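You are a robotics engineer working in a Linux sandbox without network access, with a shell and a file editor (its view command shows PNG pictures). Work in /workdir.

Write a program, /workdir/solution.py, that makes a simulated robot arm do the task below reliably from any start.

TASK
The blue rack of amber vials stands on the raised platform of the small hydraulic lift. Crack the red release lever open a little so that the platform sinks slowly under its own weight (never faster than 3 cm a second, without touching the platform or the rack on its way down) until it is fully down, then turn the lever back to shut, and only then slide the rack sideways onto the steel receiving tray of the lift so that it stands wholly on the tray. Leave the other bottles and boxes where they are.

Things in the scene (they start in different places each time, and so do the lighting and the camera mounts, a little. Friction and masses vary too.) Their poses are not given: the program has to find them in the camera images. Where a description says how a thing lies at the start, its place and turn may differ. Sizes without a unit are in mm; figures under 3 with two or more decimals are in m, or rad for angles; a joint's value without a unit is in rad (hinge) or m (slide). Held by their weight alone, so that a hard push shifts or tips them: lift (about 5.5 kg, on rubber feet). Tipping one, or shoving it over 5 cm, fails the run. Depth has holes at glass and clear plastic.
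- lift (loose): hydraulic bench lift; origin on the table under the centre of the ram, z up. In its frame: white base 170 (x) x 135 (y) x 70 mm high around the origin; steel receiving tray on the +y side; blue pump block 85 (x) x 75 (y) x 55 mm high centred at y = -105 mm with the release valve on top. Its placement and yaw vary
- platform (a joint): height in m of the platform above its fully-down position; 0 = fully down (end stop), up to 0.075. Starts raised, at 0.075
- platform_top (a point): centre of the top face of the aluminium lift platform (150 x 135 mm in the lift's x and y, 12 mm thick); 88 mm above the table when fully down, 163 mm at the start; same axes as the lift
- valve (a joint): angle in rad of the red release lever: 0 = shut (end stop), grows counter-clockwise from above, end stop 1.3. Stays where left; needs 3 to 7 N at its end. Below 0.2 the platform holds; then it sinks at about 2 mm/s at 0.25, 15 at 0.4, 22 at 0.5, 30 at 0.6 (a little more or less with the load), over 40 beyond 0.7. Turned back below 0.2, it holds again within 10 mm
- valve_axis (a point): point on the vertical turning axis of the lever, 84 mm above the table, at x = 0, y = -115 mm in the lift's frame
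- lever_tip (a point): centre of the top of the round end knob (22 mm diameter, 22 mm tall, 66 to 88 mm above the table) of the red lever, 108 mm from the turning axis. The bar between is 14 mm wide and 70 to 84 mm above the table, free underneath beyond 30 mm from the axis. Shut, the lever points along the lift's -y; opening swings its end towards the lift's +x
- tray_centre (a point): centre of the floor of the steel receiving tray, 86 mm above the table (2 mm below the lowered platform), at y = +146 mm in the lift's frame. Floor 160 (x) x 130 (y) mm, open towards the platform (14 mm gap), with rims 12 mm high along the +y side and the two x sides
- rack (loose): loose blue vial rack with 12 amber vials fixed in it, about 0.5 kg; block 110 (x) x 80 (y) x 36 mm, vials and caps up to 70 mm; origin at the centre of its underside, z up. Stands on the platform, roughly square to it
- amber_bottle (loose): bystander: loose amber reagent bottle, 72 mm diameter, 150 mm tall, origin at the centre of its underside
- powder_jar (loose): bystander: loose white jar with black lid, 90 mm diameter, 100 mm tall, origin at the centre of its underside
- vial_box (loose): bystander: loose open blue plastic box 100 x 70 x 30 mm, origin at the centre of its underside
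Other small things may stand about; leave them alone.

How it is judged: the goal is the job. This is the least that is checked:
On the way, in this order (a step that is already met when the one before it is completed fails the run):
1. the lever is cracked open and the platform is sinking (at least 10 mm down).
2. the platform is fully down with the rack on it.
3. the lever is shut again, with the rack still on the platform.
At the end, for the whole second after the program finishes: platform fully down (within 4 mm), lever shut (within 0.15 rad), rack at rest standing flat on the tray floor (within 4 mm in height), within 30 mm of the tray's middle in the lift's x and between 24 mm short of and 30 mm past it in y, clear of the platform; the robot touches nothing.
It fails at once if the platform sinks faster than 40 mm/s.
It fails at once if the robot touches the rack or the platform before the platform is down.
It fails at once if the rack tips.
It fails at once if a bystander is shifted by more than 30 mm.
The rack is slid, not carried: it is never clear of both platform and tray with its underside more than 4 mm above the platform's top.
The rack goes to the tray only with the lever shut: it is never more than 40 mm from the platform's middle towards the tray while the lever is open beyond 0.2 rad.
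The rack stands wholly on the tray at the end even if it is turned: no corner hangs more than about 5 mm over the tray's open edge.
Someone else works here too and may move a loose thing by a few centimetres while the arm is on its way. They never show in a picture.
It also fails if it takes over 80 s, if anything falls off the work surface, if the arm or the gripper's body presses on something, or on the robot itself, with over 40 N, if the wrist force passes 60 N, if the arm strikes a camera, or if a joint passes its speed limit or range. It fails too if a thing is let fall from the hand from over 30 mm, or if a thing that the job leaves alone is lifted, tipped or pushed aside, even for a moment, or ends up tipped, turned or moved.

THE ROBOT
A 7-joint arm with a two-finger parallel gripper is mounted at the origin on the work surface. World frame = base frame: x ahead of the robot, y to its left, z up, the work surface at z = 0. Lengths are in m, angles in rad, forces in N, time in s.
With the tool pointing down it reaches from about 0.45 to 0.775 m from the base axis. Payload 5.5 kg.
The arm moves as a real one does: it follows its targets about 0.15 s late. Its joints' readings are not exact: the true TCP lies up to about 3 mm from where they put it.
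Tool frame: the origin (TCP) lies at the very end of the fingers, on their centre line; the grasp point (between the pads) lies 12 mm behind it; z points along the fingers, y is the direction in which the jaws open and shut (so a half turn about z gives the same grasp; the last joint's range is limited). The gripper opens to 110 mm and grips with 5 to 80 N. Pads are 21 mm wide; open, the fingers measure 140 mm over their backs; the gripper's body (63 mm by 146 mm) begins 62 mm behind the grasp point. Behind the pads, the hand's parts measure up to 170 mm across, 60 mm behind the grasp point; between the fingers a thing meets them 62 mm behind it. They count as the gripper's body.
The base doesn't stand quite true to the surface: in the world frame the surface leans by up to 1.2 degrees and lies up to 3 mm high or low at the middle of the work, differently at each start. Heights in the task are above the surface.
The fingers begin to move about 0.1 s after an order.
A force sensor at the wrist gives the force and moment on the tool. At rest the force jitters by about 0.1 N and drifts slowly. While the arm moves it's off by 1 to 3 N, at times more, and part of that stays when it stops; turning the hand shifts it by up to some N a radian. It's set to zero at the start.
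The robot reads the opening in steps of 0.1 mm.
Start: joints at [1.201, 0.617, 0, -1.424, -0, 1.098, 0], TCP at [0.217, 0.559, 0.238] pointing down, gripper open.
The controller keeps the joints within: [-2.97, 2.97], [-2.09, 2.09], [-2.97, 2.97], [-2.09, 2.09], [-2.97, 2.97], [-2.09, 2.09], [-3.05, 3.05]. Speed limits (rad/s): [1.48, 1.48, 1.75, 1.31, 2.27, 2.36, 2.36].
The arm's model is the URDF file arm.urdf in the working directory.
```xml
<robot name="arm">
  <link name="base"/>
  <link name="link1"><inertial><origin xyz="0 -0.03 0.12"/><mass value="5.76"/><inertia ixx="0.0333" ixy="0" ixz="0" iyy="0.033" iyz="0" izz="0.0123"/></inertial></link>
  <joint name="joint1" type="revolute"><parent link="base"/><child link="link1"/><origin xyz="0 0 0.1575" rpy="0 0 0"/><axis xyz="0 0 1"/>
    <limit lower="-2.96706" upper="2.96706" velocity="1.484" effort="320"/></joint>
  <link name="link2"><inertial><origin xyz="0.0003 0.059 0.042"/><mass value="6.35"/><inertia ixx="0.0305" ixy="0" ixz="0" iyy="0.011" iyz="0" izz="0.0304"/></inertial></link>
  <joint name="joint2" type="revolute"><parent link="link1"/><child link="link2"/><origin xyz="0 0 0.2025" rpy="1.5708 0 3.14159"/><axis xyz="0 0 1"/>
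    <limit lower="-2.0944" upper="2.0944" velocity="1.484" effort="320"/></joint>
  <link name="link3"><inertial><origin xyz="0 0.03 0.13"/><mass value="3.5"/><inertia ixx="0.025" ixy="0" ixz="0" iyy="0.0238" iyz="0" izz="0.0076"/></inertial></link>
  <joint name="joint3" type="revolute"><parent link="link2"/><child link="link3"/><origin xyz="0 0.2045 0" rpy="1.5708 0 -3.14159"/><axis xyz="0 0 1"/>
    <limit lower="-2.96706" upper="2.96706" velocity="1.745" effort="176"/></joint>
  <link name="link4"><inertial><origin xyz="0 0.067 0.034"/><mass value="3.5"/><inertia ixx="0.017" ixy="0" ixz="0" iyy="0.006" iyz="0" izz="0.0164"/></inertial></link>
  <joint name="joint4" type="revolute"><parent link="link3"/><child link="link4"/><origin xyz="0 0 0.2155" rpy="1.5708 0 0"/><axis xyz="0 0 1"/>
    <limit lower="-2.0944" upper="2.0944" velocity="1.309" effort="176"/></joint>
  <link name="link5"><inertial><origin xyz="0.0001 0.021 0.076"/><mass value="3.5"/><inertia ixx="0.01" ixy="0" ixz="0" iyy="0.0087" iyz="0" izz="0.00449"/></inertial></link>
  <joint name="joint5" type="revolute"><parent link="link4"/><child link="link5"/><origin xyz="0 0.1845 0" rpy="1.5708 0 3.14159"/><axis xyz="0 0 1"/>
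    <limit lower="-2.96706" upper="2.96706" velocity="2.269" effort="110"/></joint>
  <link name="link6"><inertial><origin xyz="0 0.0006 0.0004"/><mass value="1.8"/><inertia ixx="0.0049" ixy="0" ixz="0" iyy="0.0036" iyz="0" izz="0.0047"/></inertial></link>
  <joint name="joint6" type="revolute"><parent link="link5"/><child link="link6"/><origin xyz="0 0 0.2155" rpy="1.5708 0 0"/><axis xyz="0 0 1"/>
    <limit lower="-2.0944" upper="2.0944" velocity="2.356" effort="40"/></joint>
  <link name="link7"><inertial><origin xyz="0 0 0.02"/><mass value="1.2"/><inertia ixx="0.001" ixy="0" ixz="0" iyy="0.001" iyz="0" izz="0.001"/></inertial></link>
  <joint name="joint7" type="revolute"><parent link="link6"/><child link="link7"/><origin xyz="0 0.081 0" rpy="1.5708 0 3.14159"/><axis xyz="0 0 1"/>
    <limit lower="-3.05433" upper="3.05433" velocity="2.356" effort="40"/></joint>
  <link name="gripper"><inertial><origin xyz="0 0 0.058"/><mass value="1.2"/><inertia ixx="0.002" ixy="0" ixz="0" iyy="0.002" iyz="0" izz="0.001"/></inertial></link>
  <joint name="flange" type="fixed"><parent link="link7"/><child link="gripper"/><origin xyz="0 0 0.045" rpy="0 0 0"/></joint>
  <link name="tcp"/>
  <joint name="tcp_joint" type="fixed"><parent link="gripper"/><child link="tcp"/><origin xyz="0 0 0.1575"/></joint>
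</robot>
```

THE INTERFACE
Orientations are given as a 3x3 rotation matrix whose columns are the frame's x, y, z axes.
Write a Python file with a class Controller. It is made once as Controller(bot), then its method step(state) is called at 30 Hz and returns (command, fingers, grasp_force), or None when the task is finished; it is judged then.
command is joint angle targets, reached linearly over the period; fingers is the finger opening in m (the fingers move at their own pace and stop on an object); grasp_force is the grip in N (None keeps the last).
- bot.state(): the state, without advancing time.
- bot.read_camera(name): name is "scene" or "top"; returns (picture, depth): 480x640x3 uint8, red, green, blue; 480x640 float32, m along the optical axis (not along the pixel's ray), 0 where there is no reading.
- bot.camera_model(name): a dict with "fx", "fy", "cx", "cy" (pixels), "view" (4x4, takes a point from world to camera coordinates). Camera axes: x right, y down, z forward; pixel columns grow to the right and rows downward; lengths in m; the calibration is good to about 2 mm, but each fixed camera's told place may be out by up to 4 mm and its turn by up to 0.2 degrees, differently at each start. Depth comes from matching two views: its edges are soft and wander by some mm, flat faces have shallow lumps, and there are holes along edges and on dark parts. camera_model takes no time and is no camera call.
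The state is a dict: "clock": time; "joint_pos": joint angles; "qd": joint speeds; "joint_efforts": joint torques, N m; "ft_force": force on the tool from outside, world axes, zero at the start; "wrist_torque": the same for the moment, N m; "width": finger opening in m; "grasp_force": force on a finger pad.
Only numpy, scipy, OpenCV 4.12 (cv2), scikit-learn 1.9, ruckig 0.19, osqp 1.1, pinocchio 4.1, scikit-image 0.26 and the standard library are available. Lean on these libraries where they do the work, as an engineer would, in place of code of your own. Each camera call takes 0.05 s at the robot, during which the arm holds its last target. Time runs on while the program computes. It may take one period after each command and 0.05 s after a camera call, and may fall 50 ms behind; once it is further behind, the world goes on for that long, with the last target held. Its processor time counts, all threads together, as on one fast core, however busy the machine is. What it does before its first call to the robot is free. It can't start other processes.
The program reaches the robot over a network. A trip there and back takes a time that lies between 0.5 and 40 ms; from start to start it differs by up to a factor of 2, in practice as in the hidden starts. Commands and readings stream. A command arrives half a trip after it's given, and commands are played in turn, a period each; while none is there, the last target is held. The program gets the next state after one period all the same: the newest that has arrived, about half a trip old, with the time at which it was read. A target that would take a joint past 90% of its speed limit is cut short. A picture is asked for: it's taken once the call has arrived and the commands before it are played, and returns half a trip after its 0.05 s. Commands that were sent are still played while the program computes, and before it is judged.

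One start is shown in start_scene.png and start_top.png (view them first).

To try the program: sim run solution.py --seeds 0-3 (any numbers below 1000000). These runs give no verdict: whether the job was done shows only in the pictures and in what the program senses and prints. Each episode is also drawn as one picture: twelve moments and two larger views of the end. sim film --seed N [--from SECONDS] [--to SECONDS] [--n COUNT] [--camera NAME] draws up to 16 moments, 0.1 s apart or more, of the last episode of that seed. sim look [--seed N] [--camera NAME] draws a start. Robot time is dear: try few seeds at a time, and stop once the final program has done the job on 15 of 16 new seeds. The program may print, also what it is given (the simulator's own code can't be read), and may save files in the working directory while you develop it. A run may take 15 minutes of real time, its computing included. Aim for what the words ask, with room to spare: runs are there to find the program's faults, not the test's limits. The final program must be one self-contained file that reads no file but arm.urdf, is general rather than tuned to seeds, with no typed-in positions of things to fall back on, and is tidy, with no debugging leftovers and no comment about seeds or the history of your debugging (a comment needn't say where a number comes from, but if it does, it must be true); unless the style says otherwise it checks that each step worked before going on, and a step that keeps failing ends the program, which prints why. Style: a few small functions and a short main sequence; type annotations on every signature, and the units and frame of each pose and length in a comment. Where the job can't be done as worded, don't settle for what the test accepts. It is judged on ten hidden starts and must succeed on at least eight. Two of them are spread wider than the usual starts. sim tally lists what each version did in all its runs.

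View /workdir/start_scene.png

View /workdir/start_top.png

```bash
cd /workdir; ls -la; sim --help; sim run --help; sim look --help; sim film --help; nproc
```

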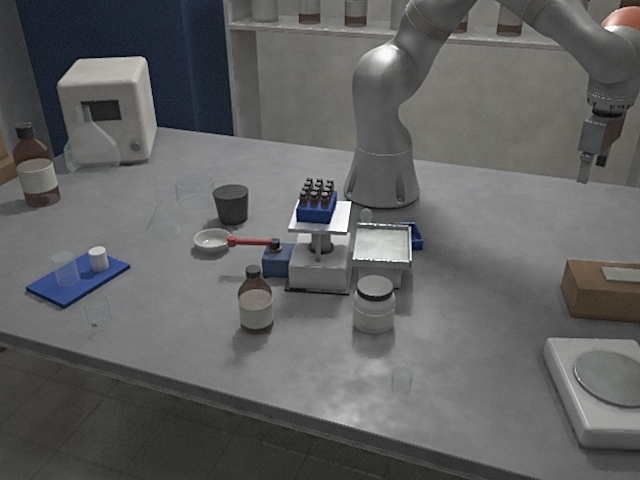

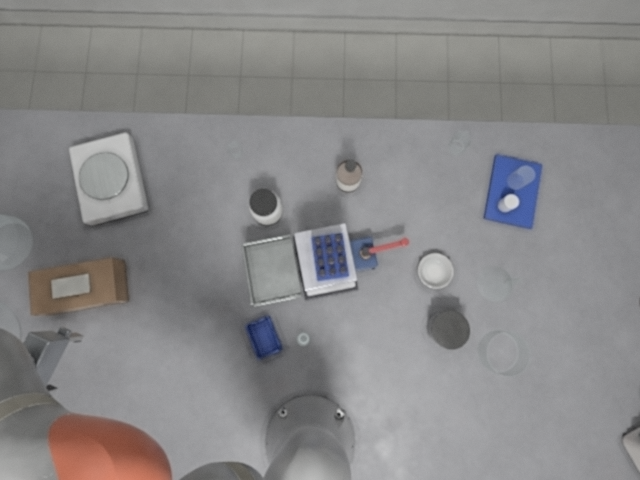

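```text
total 740
drwxr-xr-x  3 agent agent   4096 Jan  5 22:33 .
drwxr-xr-x 23 root  root    4096 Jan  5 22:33 ..
-rw-r--r--  1 agent agent   3287 Jan  1  1970 arm.urdf
drwxr-xr-x  2 agent agent   4096 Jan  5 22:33 pics
-rw-r--r--  1 agent agent 402543 Jan  1  1970 start_scene.png
-rw-r--r--  1 agent agent 335418 Jan  1  1970 start_top.png
usage: sim [-h] {run,look,film,tally} ...

positional arguments:
  {run,look,film,tally}

options:
  -h, --help            show this help message and exit
usage: sim run [-h] [--seeds SEEDS] [--film] program

positional arguments:
  program

options:
  -h, --help     show this help message and exit
  --seeds SEEDS
  --film
usage: sim look [-h] [--seed SEED] [--camera CAMERA]

options:
  -h, --help       show this help message and exit
  --seed SEED
  --camera CAMERA
usage: sim film [-h] [--seed SEED] [--from START] [--to STOP] [--n N]
                [--camera CAMERA]

options:
  -h, --help       show this help message and exit
  --seed SEED
  --from START
  --to STOP
  --n N
  --camera CAMERA
4
```

```bash
cd /workdir; mkdir -p data; cat > grab.py <<'E'
import numpy as np, pickle, os
class Controller:
    def __init__(s,bot): s.bot=bot
    def step(s,st):
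        d={'state':st}
        for c in ('top','scene'):
            d[c]=[s.bot.read_camera(c) for _ in range(3)]; d[c+'_m']=s.bot.camera_model(c)
        import time
        k='%d'%(time.time_ns())
        pickle.dump(d,open(f'data/{k}.pkl','wb')); print(k, st['clock'], s.bot.state()['clock'])
        return None
E
time sim run grab.py --seeds 0-11; ls data pics
```

```text
seed 0: ran (1.61 s)
  peaks (forces smoothed over 0.04 s; joint_speed as a share of its limit): {'wrist_N': 0.03, 'joint_speed': 0.0}
  printed:
    1799188539815735177 0.0 0.3083
seed 1: ran (1.61 s)
  peaks (forces smoothed over 0.04 s; joint_speed as a share of its limit): {'wrist_N': 0.07, 'joint_speed': 0.0}
  printed:
    1799188540082855178 0.0 0.3083
seed 2: ran (1.61 s)
  peaks (forces smoothed over 0.04 s; joint_speed as a share of its limit): {'wrist_N': 0.02, 'joint_speed': 0.0}
  printed:
    1799188539840948775 0.0 0.3083
seed 3: ran (1.61 s)
  peaks (forces smoothed over 0.04 s; joint_speed as a share of its limit): {'wrist_N': 0.03, 'joint_speed': 0.0}
  printed:
    1799188539764977931 0.0 0.3083
seed 4: ran (1.61 s)
  peaks (forces smoothed over 0.04 s; joint_speed as a share of its limit): {'wrist_N': 0.03, 'joint_speed': 0.0}
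  printed:
    1799188544406021150 0.0 0.3083
seed 5: ran (1.61 s)
  peaks (forces smoothed over 0.04 s; joint_speed as a share of its limit): {'wrist_N': 0.03, 'joint_speed': 0.0}
  printed:
    1799188544412809415 0.0 0.3083
seed 6: ran (1.61 s)
  peaks (forces smoothed over 0.04 s; joint_speed as a share of its limit): {'wrist_N': 0.02, 'joint_speed': 0.0}
  printed:
    1799188544421695241 0.0 0.3083
seed 7: ran (1.61 s)
  peaks (forces smoothed over 0.04 s; joint_speed as a share of its limit): {'wrist_N': 0.02, 'joint_speed': 0.0}
  printed:
    1799188544763098436 0.0 0.3083
seed 8: ran (1.61 s)
  peaks (forces smoothed over 0.04 s; joint_speed as a share of its limit): {'wrist_N': 0.04, 'joint_speed': 0.0}
  printed:
    1799188549082303395 0.0 0.3083
seed 9: ran (1.61 s)
  peaks (forces smoothed over 0.04 s; joint_speed as a share of its limit): {'wrist_N': 0.03, 'joint_speed': 0.0}
  printed:
    1799188549150984904 0.0 0.3083
seed 10: ran (1.61 s)
  peaks (forces smoothed over 0.04 s; joint_speed as a share of its limit): {'wrist_N': 0.04, 'joint_speed': 0.0}
  printed:
    1799188549233306233 0.0 0.3083
seed 11: ran (1.61 s)
  peaks (forces smoothed over 0.04 s; joint_speed as a share of its limit): {'wrist_N': 0.03, 'joint_speed': 0.0}
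  printed:
    1799188549481177840 0.0 0.3083
12 run
data:
1799188539764977931.pkl
1799188539815735177.pkl
1799188539840948775.pkl
1799188540082855178.pkl
1799188544406021150.pkl
1799188544412809415.pkl
1799188544421695241.pkl
1799188544763098436.pkl
1799188549082303395.pkl
1799188549150984904.pkl
1799188549233306233.pkl
1799188549481177840.pkl

pics:

real	0m14.736s
user	0m0.025s
sys	0m0.000s
```

```bash
cd /workdir/data; i=0; for k in 1799188539815735177 1799188540082855178 1799188539840948775 1799188539764977931 1799188544406021150 1799188544412809415 1799188544421695241 1799188544763098436 1799188549082303395 1799188549150984904 1799188549233306233 1799188549481177840; do mv $k.pkl s$i.pkl; i=$((i+1)); done; cd ..
cat > v.py <<'E'
import pickle,numpy as np,cv2
np.set_printoptions(precision=4,suppress=True)
D=[pickle.load(open(f'data/s{i}.pkl','rb')) for i in range(12)]
for d in D[:3]:
  for c in ('top','scene'):
    m=d[c+'_m'];print({k:v for k,v in m.items() if k!='view'});print(np.linalg.inv(m['view']))
for c in ('top','scene'):
  cv2.imwrite(f'm_{c}.png',np.vstack([np.hstack([D[r*3+k][c][0][0][80:420,60:600] for k in range(3)]) for r in range(4)])[...,::-1])
E
python v.py; python -c "import matplotlib"
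```

View /workdir/m_top.png

View /workdir/m_scene.png

```text
{'fx': 431.08918774211105, 'fy': 431.08918774211105, 'cx': 321.8524543567376, 'cy': 238.08930656195176}
[[-0.0059 -0.9849  0.1731  0.3685]
 [-0.9999  0.0074  0.008  -0.0403]
 [-0.0092 -0.173  -0.9849  1.2442]
 [ 0.      0.      0.      1.    ]]
{'fx': 583.6104349485717, 'fy': 583.6104349485717, 'cx': 316.1453397091349, 'cy': 237.97071160290983}
[[-0.362   0.5021 -0.7854  1.6208]
 [ 0.932   0.2104 -0.2951  0.3866]
 [ 0.017  -0.8388 -0.5442  0.8523]
 [ 0.      0.      0.      1.    ]]
{'fx': 431.08918774211105, 'fy': 431.08918774211105, 'cx': 321.8524543567376, 'cy': 238.08930656195176}
[[-0.02   -0.986   0.1653  0.374 ]
 [-0.9998  0.02   -0.0017 -0.0152]
 [-0.0016 -0.1653 -0.9862  1.2673]
 [ 0.      0.      0.      1.    ]]
{'fx': 583.6104349485717, 'fy': 583.6104349485717, 'cx': 316.1453397091349, 'cy': 237.97071160290983}
[[-0.3382  0.4806 -0.8091  1.6357]
 [ 0.941   0.1836 -0.2843  0.375 ]
 [ 0.0119 -0.8575 -0.5143  0.7907]
 [ 0.      0.      0.      1.    ]]
{'fx': 431.08918774211105, 'fy': 431.08918774211105, 'cx': 321.8524543567376, 'cy': 238.08930656195176}
[[ 0.0147 -0.9836  0.1797  0.3582]
 [-0.9998 -0.017  -0.0115 -0.0163]
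 [ 0.0143 -0.1795 -0.9836  1.2662]
 [ 0.      0.      0.      1.    ]]
{'fx': 583.6104349485717, 'fy': 583.6104349485717, 'cx': 316.1453397091349, 'cy': 237.97071160290983}
[[-0.3596  0.5078 -0.7828  1.6375]
 [ 0.9331  0.187  -0.3073  0.389 ]
 [-0.0097 -0.8409 -0.5411  0.8421]
 [ 0.      0.      0.      1.    ]]
Traceback (most recent call last):
  File "<string>", line 1, in <module>
    import matplotlib
ModuleNotFoundError: No module named 'matplotlib'
```

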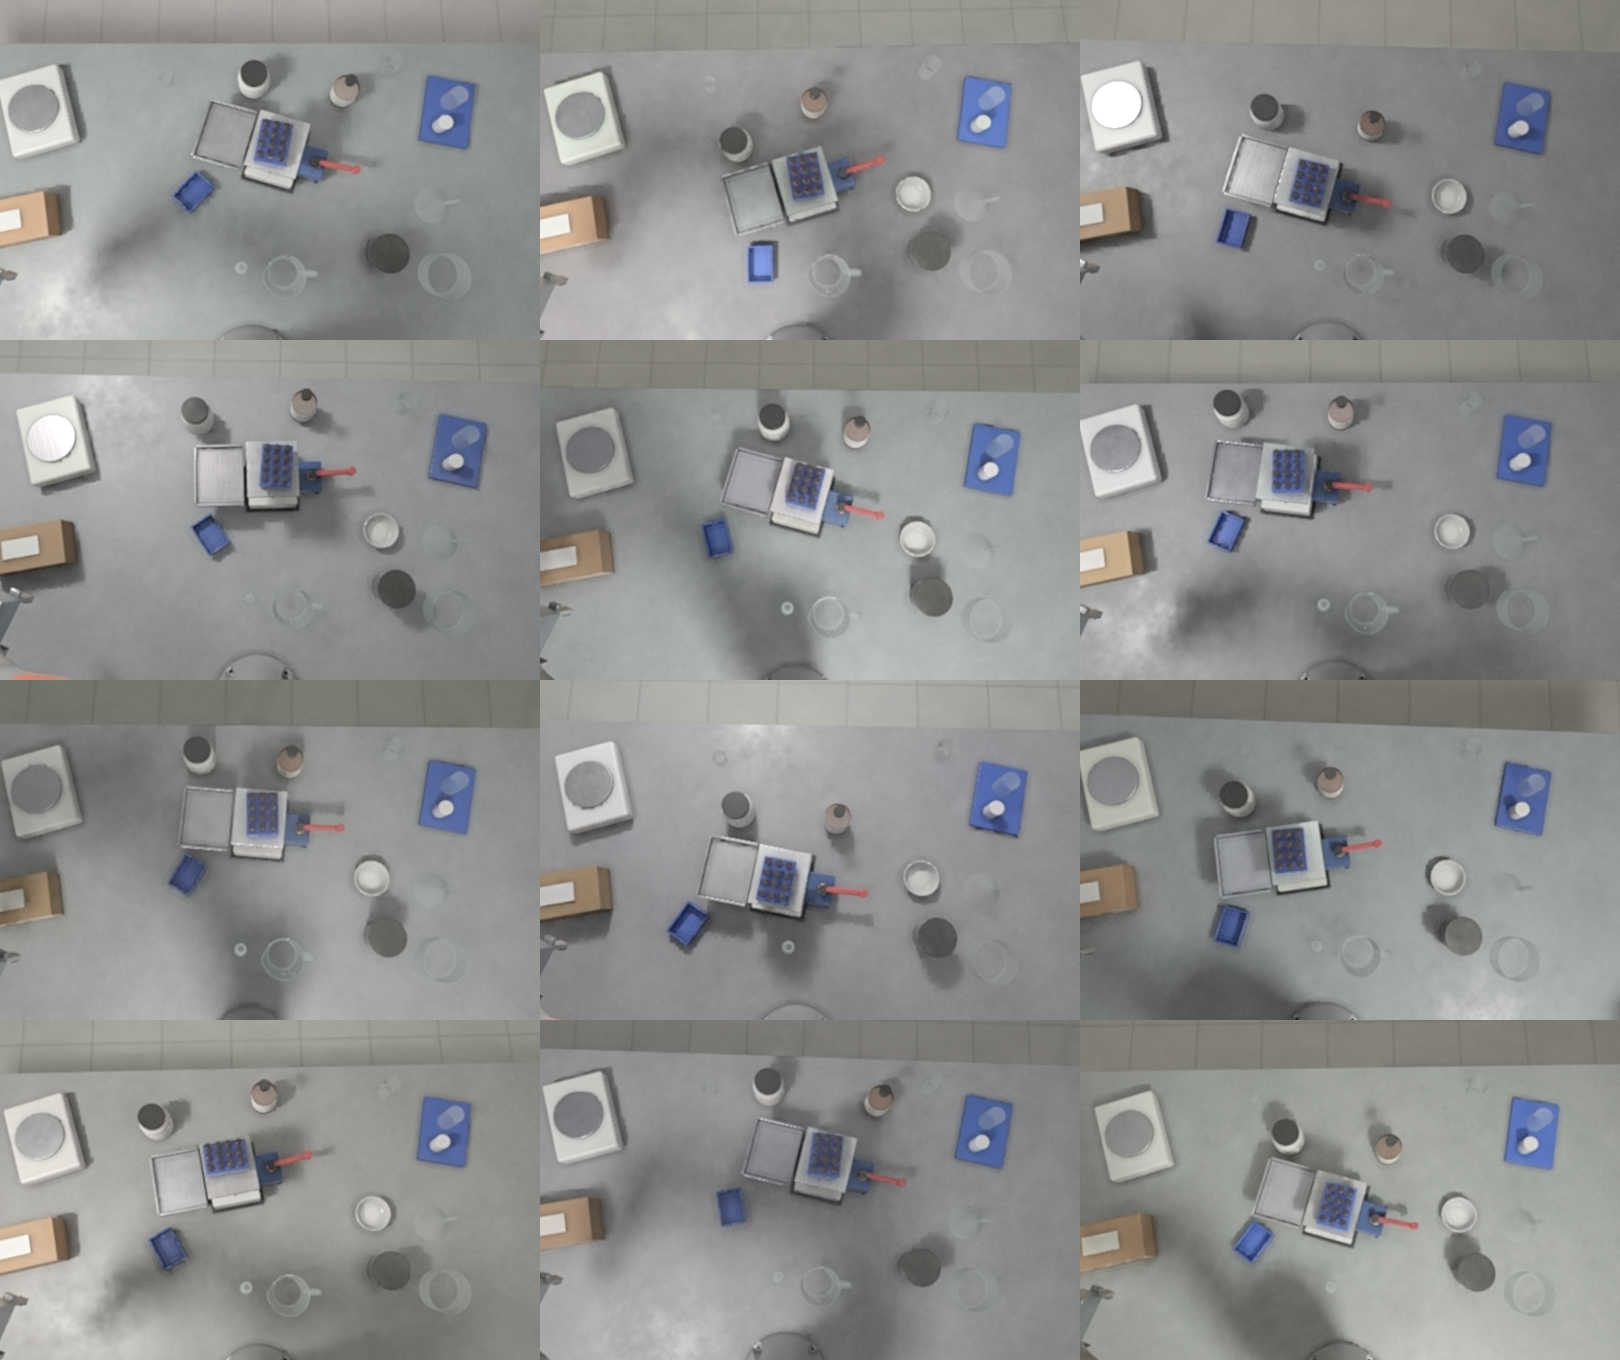

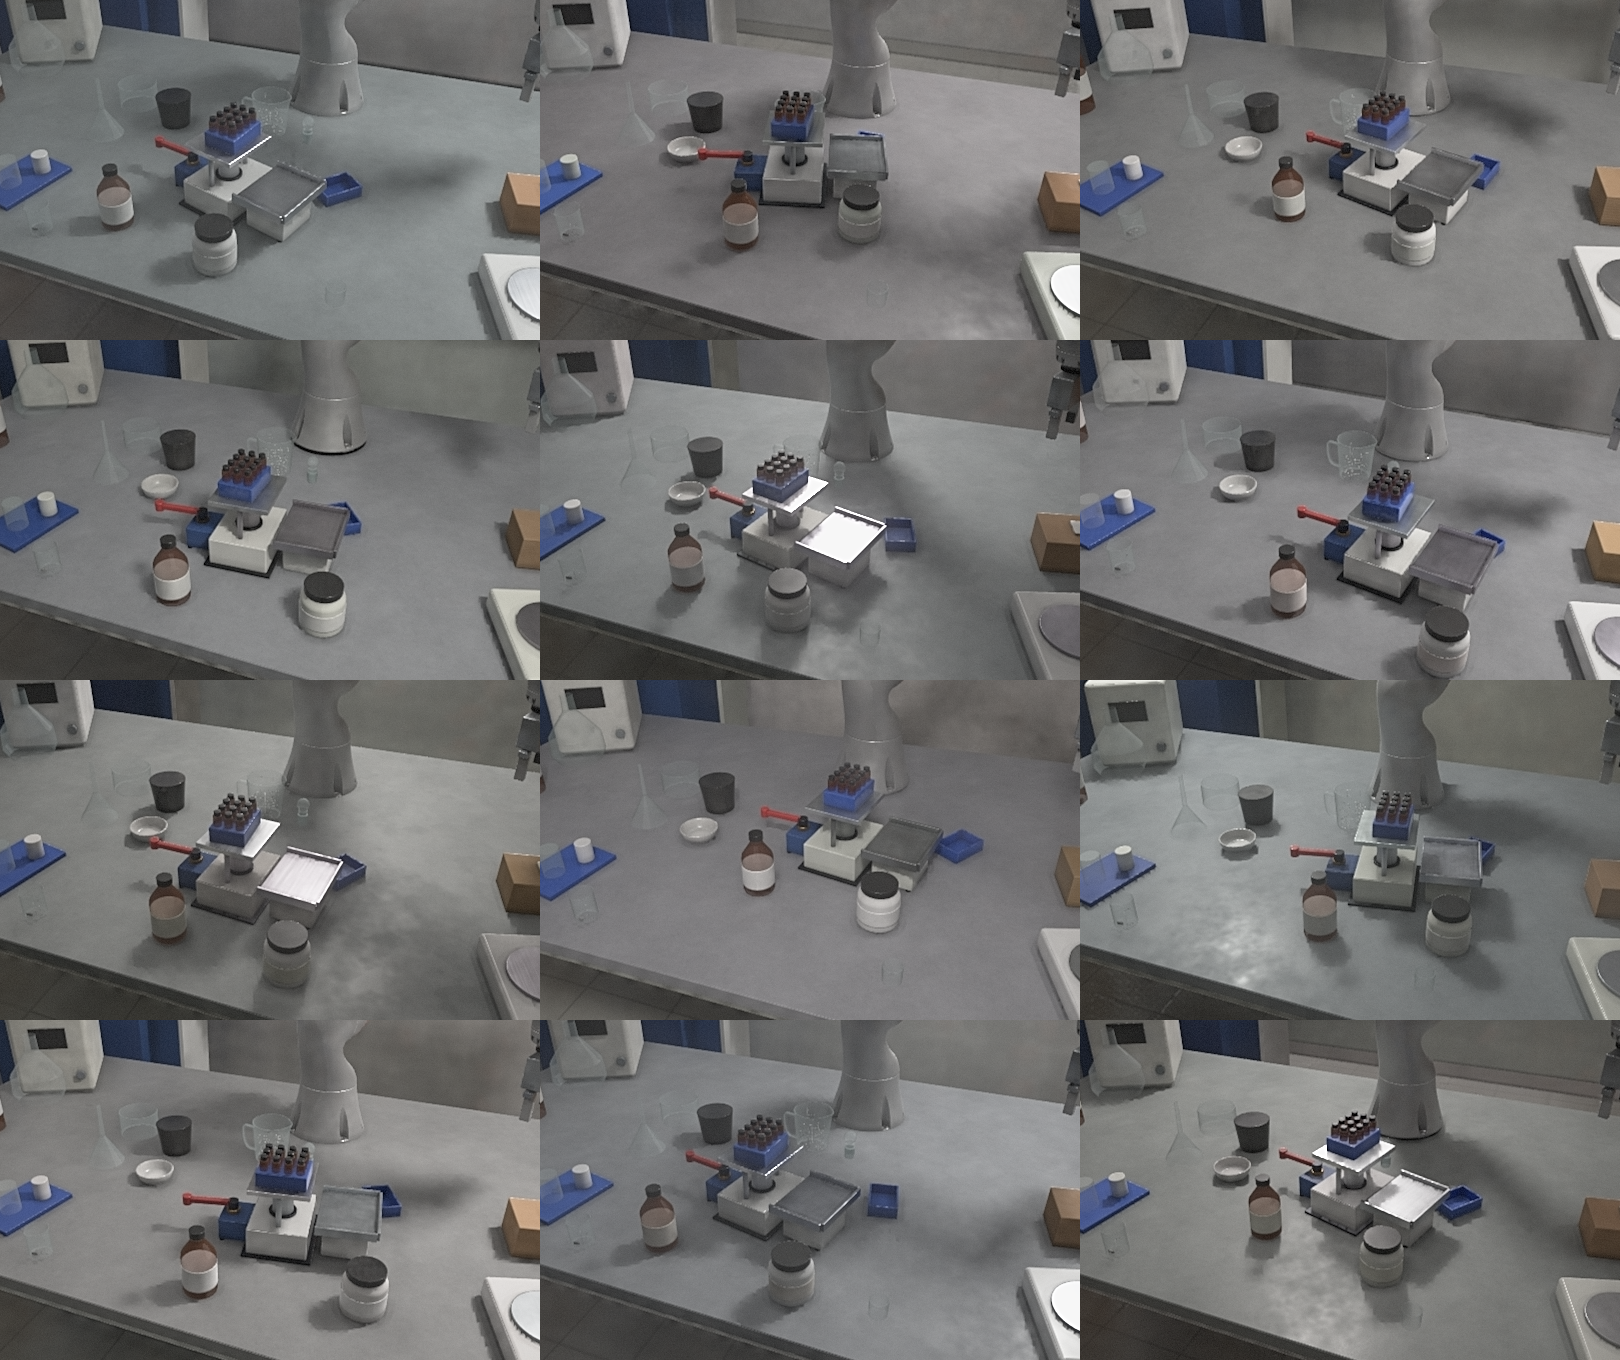

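```bash
cd /workdir; cat > v2.py <<'E'
import pickle,numpy as np,cv2
np.set_printoptions(precision=4,suppress=True)
def cloud(dep,m):
    v,u=np.mgrid[:480,:640]; T=np.linalg.inv(m['view'])
    P=np.stack([(u-m['cx'])/m['fx']*dep,(v-m['cy'])/m['fy']*dep,dep],-1)
    return P@T[:3,:3].T+T[:3,3]
rows=[]
for i in range(12):
  d=pickle.load(open(f'data/s{i}.pkl','rb')); row=[]
  for c in ('top','scene'):
    rgb,dep=d[c][0]; P=cloud(dep,d[c+'_m'])
    ok=(dep>0)&(P[...,0]>.25)&(P[...,0]<.9)&(abs(P[...,1])<.5)&(abs(P[...,2])<.03)
    Q=P[ok];A=np.c_[Q[:,0]-.6,Q[:,1],np.ones(len(Q))];k=np.ones(len(Q),bool)
    for t in (.01,.005,.004,.004):
        w=np.linalg.lstsq(A[k],Q[k,2],rcond=None)[0]; r=Q[:,2]-A@w;k=abs(r)<t
    dd=(d[c][1][1]-dep)[ok&(d[c][1][1]>0)]
    print(i,c,w,r[k].std(),np.median(abs(dd)))
    H=P[...,2]-(w[0]*(P[...,0]-.6)+w[1]*P[...,1]+w[2])
    hs=cv2.cvtColor(rgb,cv2.COLOR_RGB2HSV); b=(hs[...,0]>100)&(hs[...,0]<130)&(hs[...,1]>100)&(H>.15)&(H<.25)&(dep>0)&(P[...,0]>.3)
    v,u=[int(np.median(a)) for a in np.nonzero(b)]
    if c=='scene': v+=30
    col=cv2.applyColorMap(np.clip(H/.24*255,0,255).astype('u1'),cv2.COLORMAP_TURBO);col[dep==0]=0
    for im in (rgb[...,::-1],col): row.append(cv2.resize(im[v-60:v+60,u-100:u+110],None,fx=4,fy=4,interpolation=cv2.INTER_NEAREST))
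  if i in(4,9): rows+= [np.hstack(row[:2]),np.hstack(row[2:])]
cv2.imwrite('m.png',np.vstack(rows))
E
python v2.py
```

View /workdir/m.png

```text
0 top [-0.0004  0.0121  0.0022] 0.0020065254761766874 0.0025160909
0 scene [-0.0052  0.0132  0.008 ] 0.0018739672878999812 0.0028018951
1 top [-0.0183  0.0028  0.0013] 0.0020310508977310704 0.002595067
1 scene [-0.0163  0.0005 -0.003 ] 0.0018686045686039914 0.0027867556
2 top [0.0064 0.014  0.0052] 0.002010574708409183 0.0025874376
2 scene [ 0.0027  0.0181 -0.0059] 0.0019240051100888492 0.0029892921
3 top [0.0192 0.0032 0.0002] 0.002032293128119159 0.0026114583
3 scene [ 0.0203  0.0043 -0.0023] 0.0019238277883744954 0.002874732
4 top [-0.0137 -0.004  -0.0016] 0.0020300579725466873 0.0026140213
4 scene [-0.0146 -0.0023  0.0057] 0.001894505714356971 0.0028779507
numpy/_core/fromnumeric.py:3860: RuntimeWarning: Mean of empty slice.
  return _methods._mean(a, axis=axis, dtype=dtype,
numpy/_core/_methods.py:144: RuntimeWarning: invalid value encountered in scalar divide
  ret = ret.dtype.type(ret / rcount)
Traceback (most recent call last):
  File "/workdir/v2.py", line 20, in <module>
    v,u=[int(np.median(a)) for a in np.nonzero(b)]
         ~~~^^^^^^^^^^^^^^
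ValueError: cannot convert float NaN to integer
```

```text
The path /workdir/m.png does not exist. Please provide a valid path.
```

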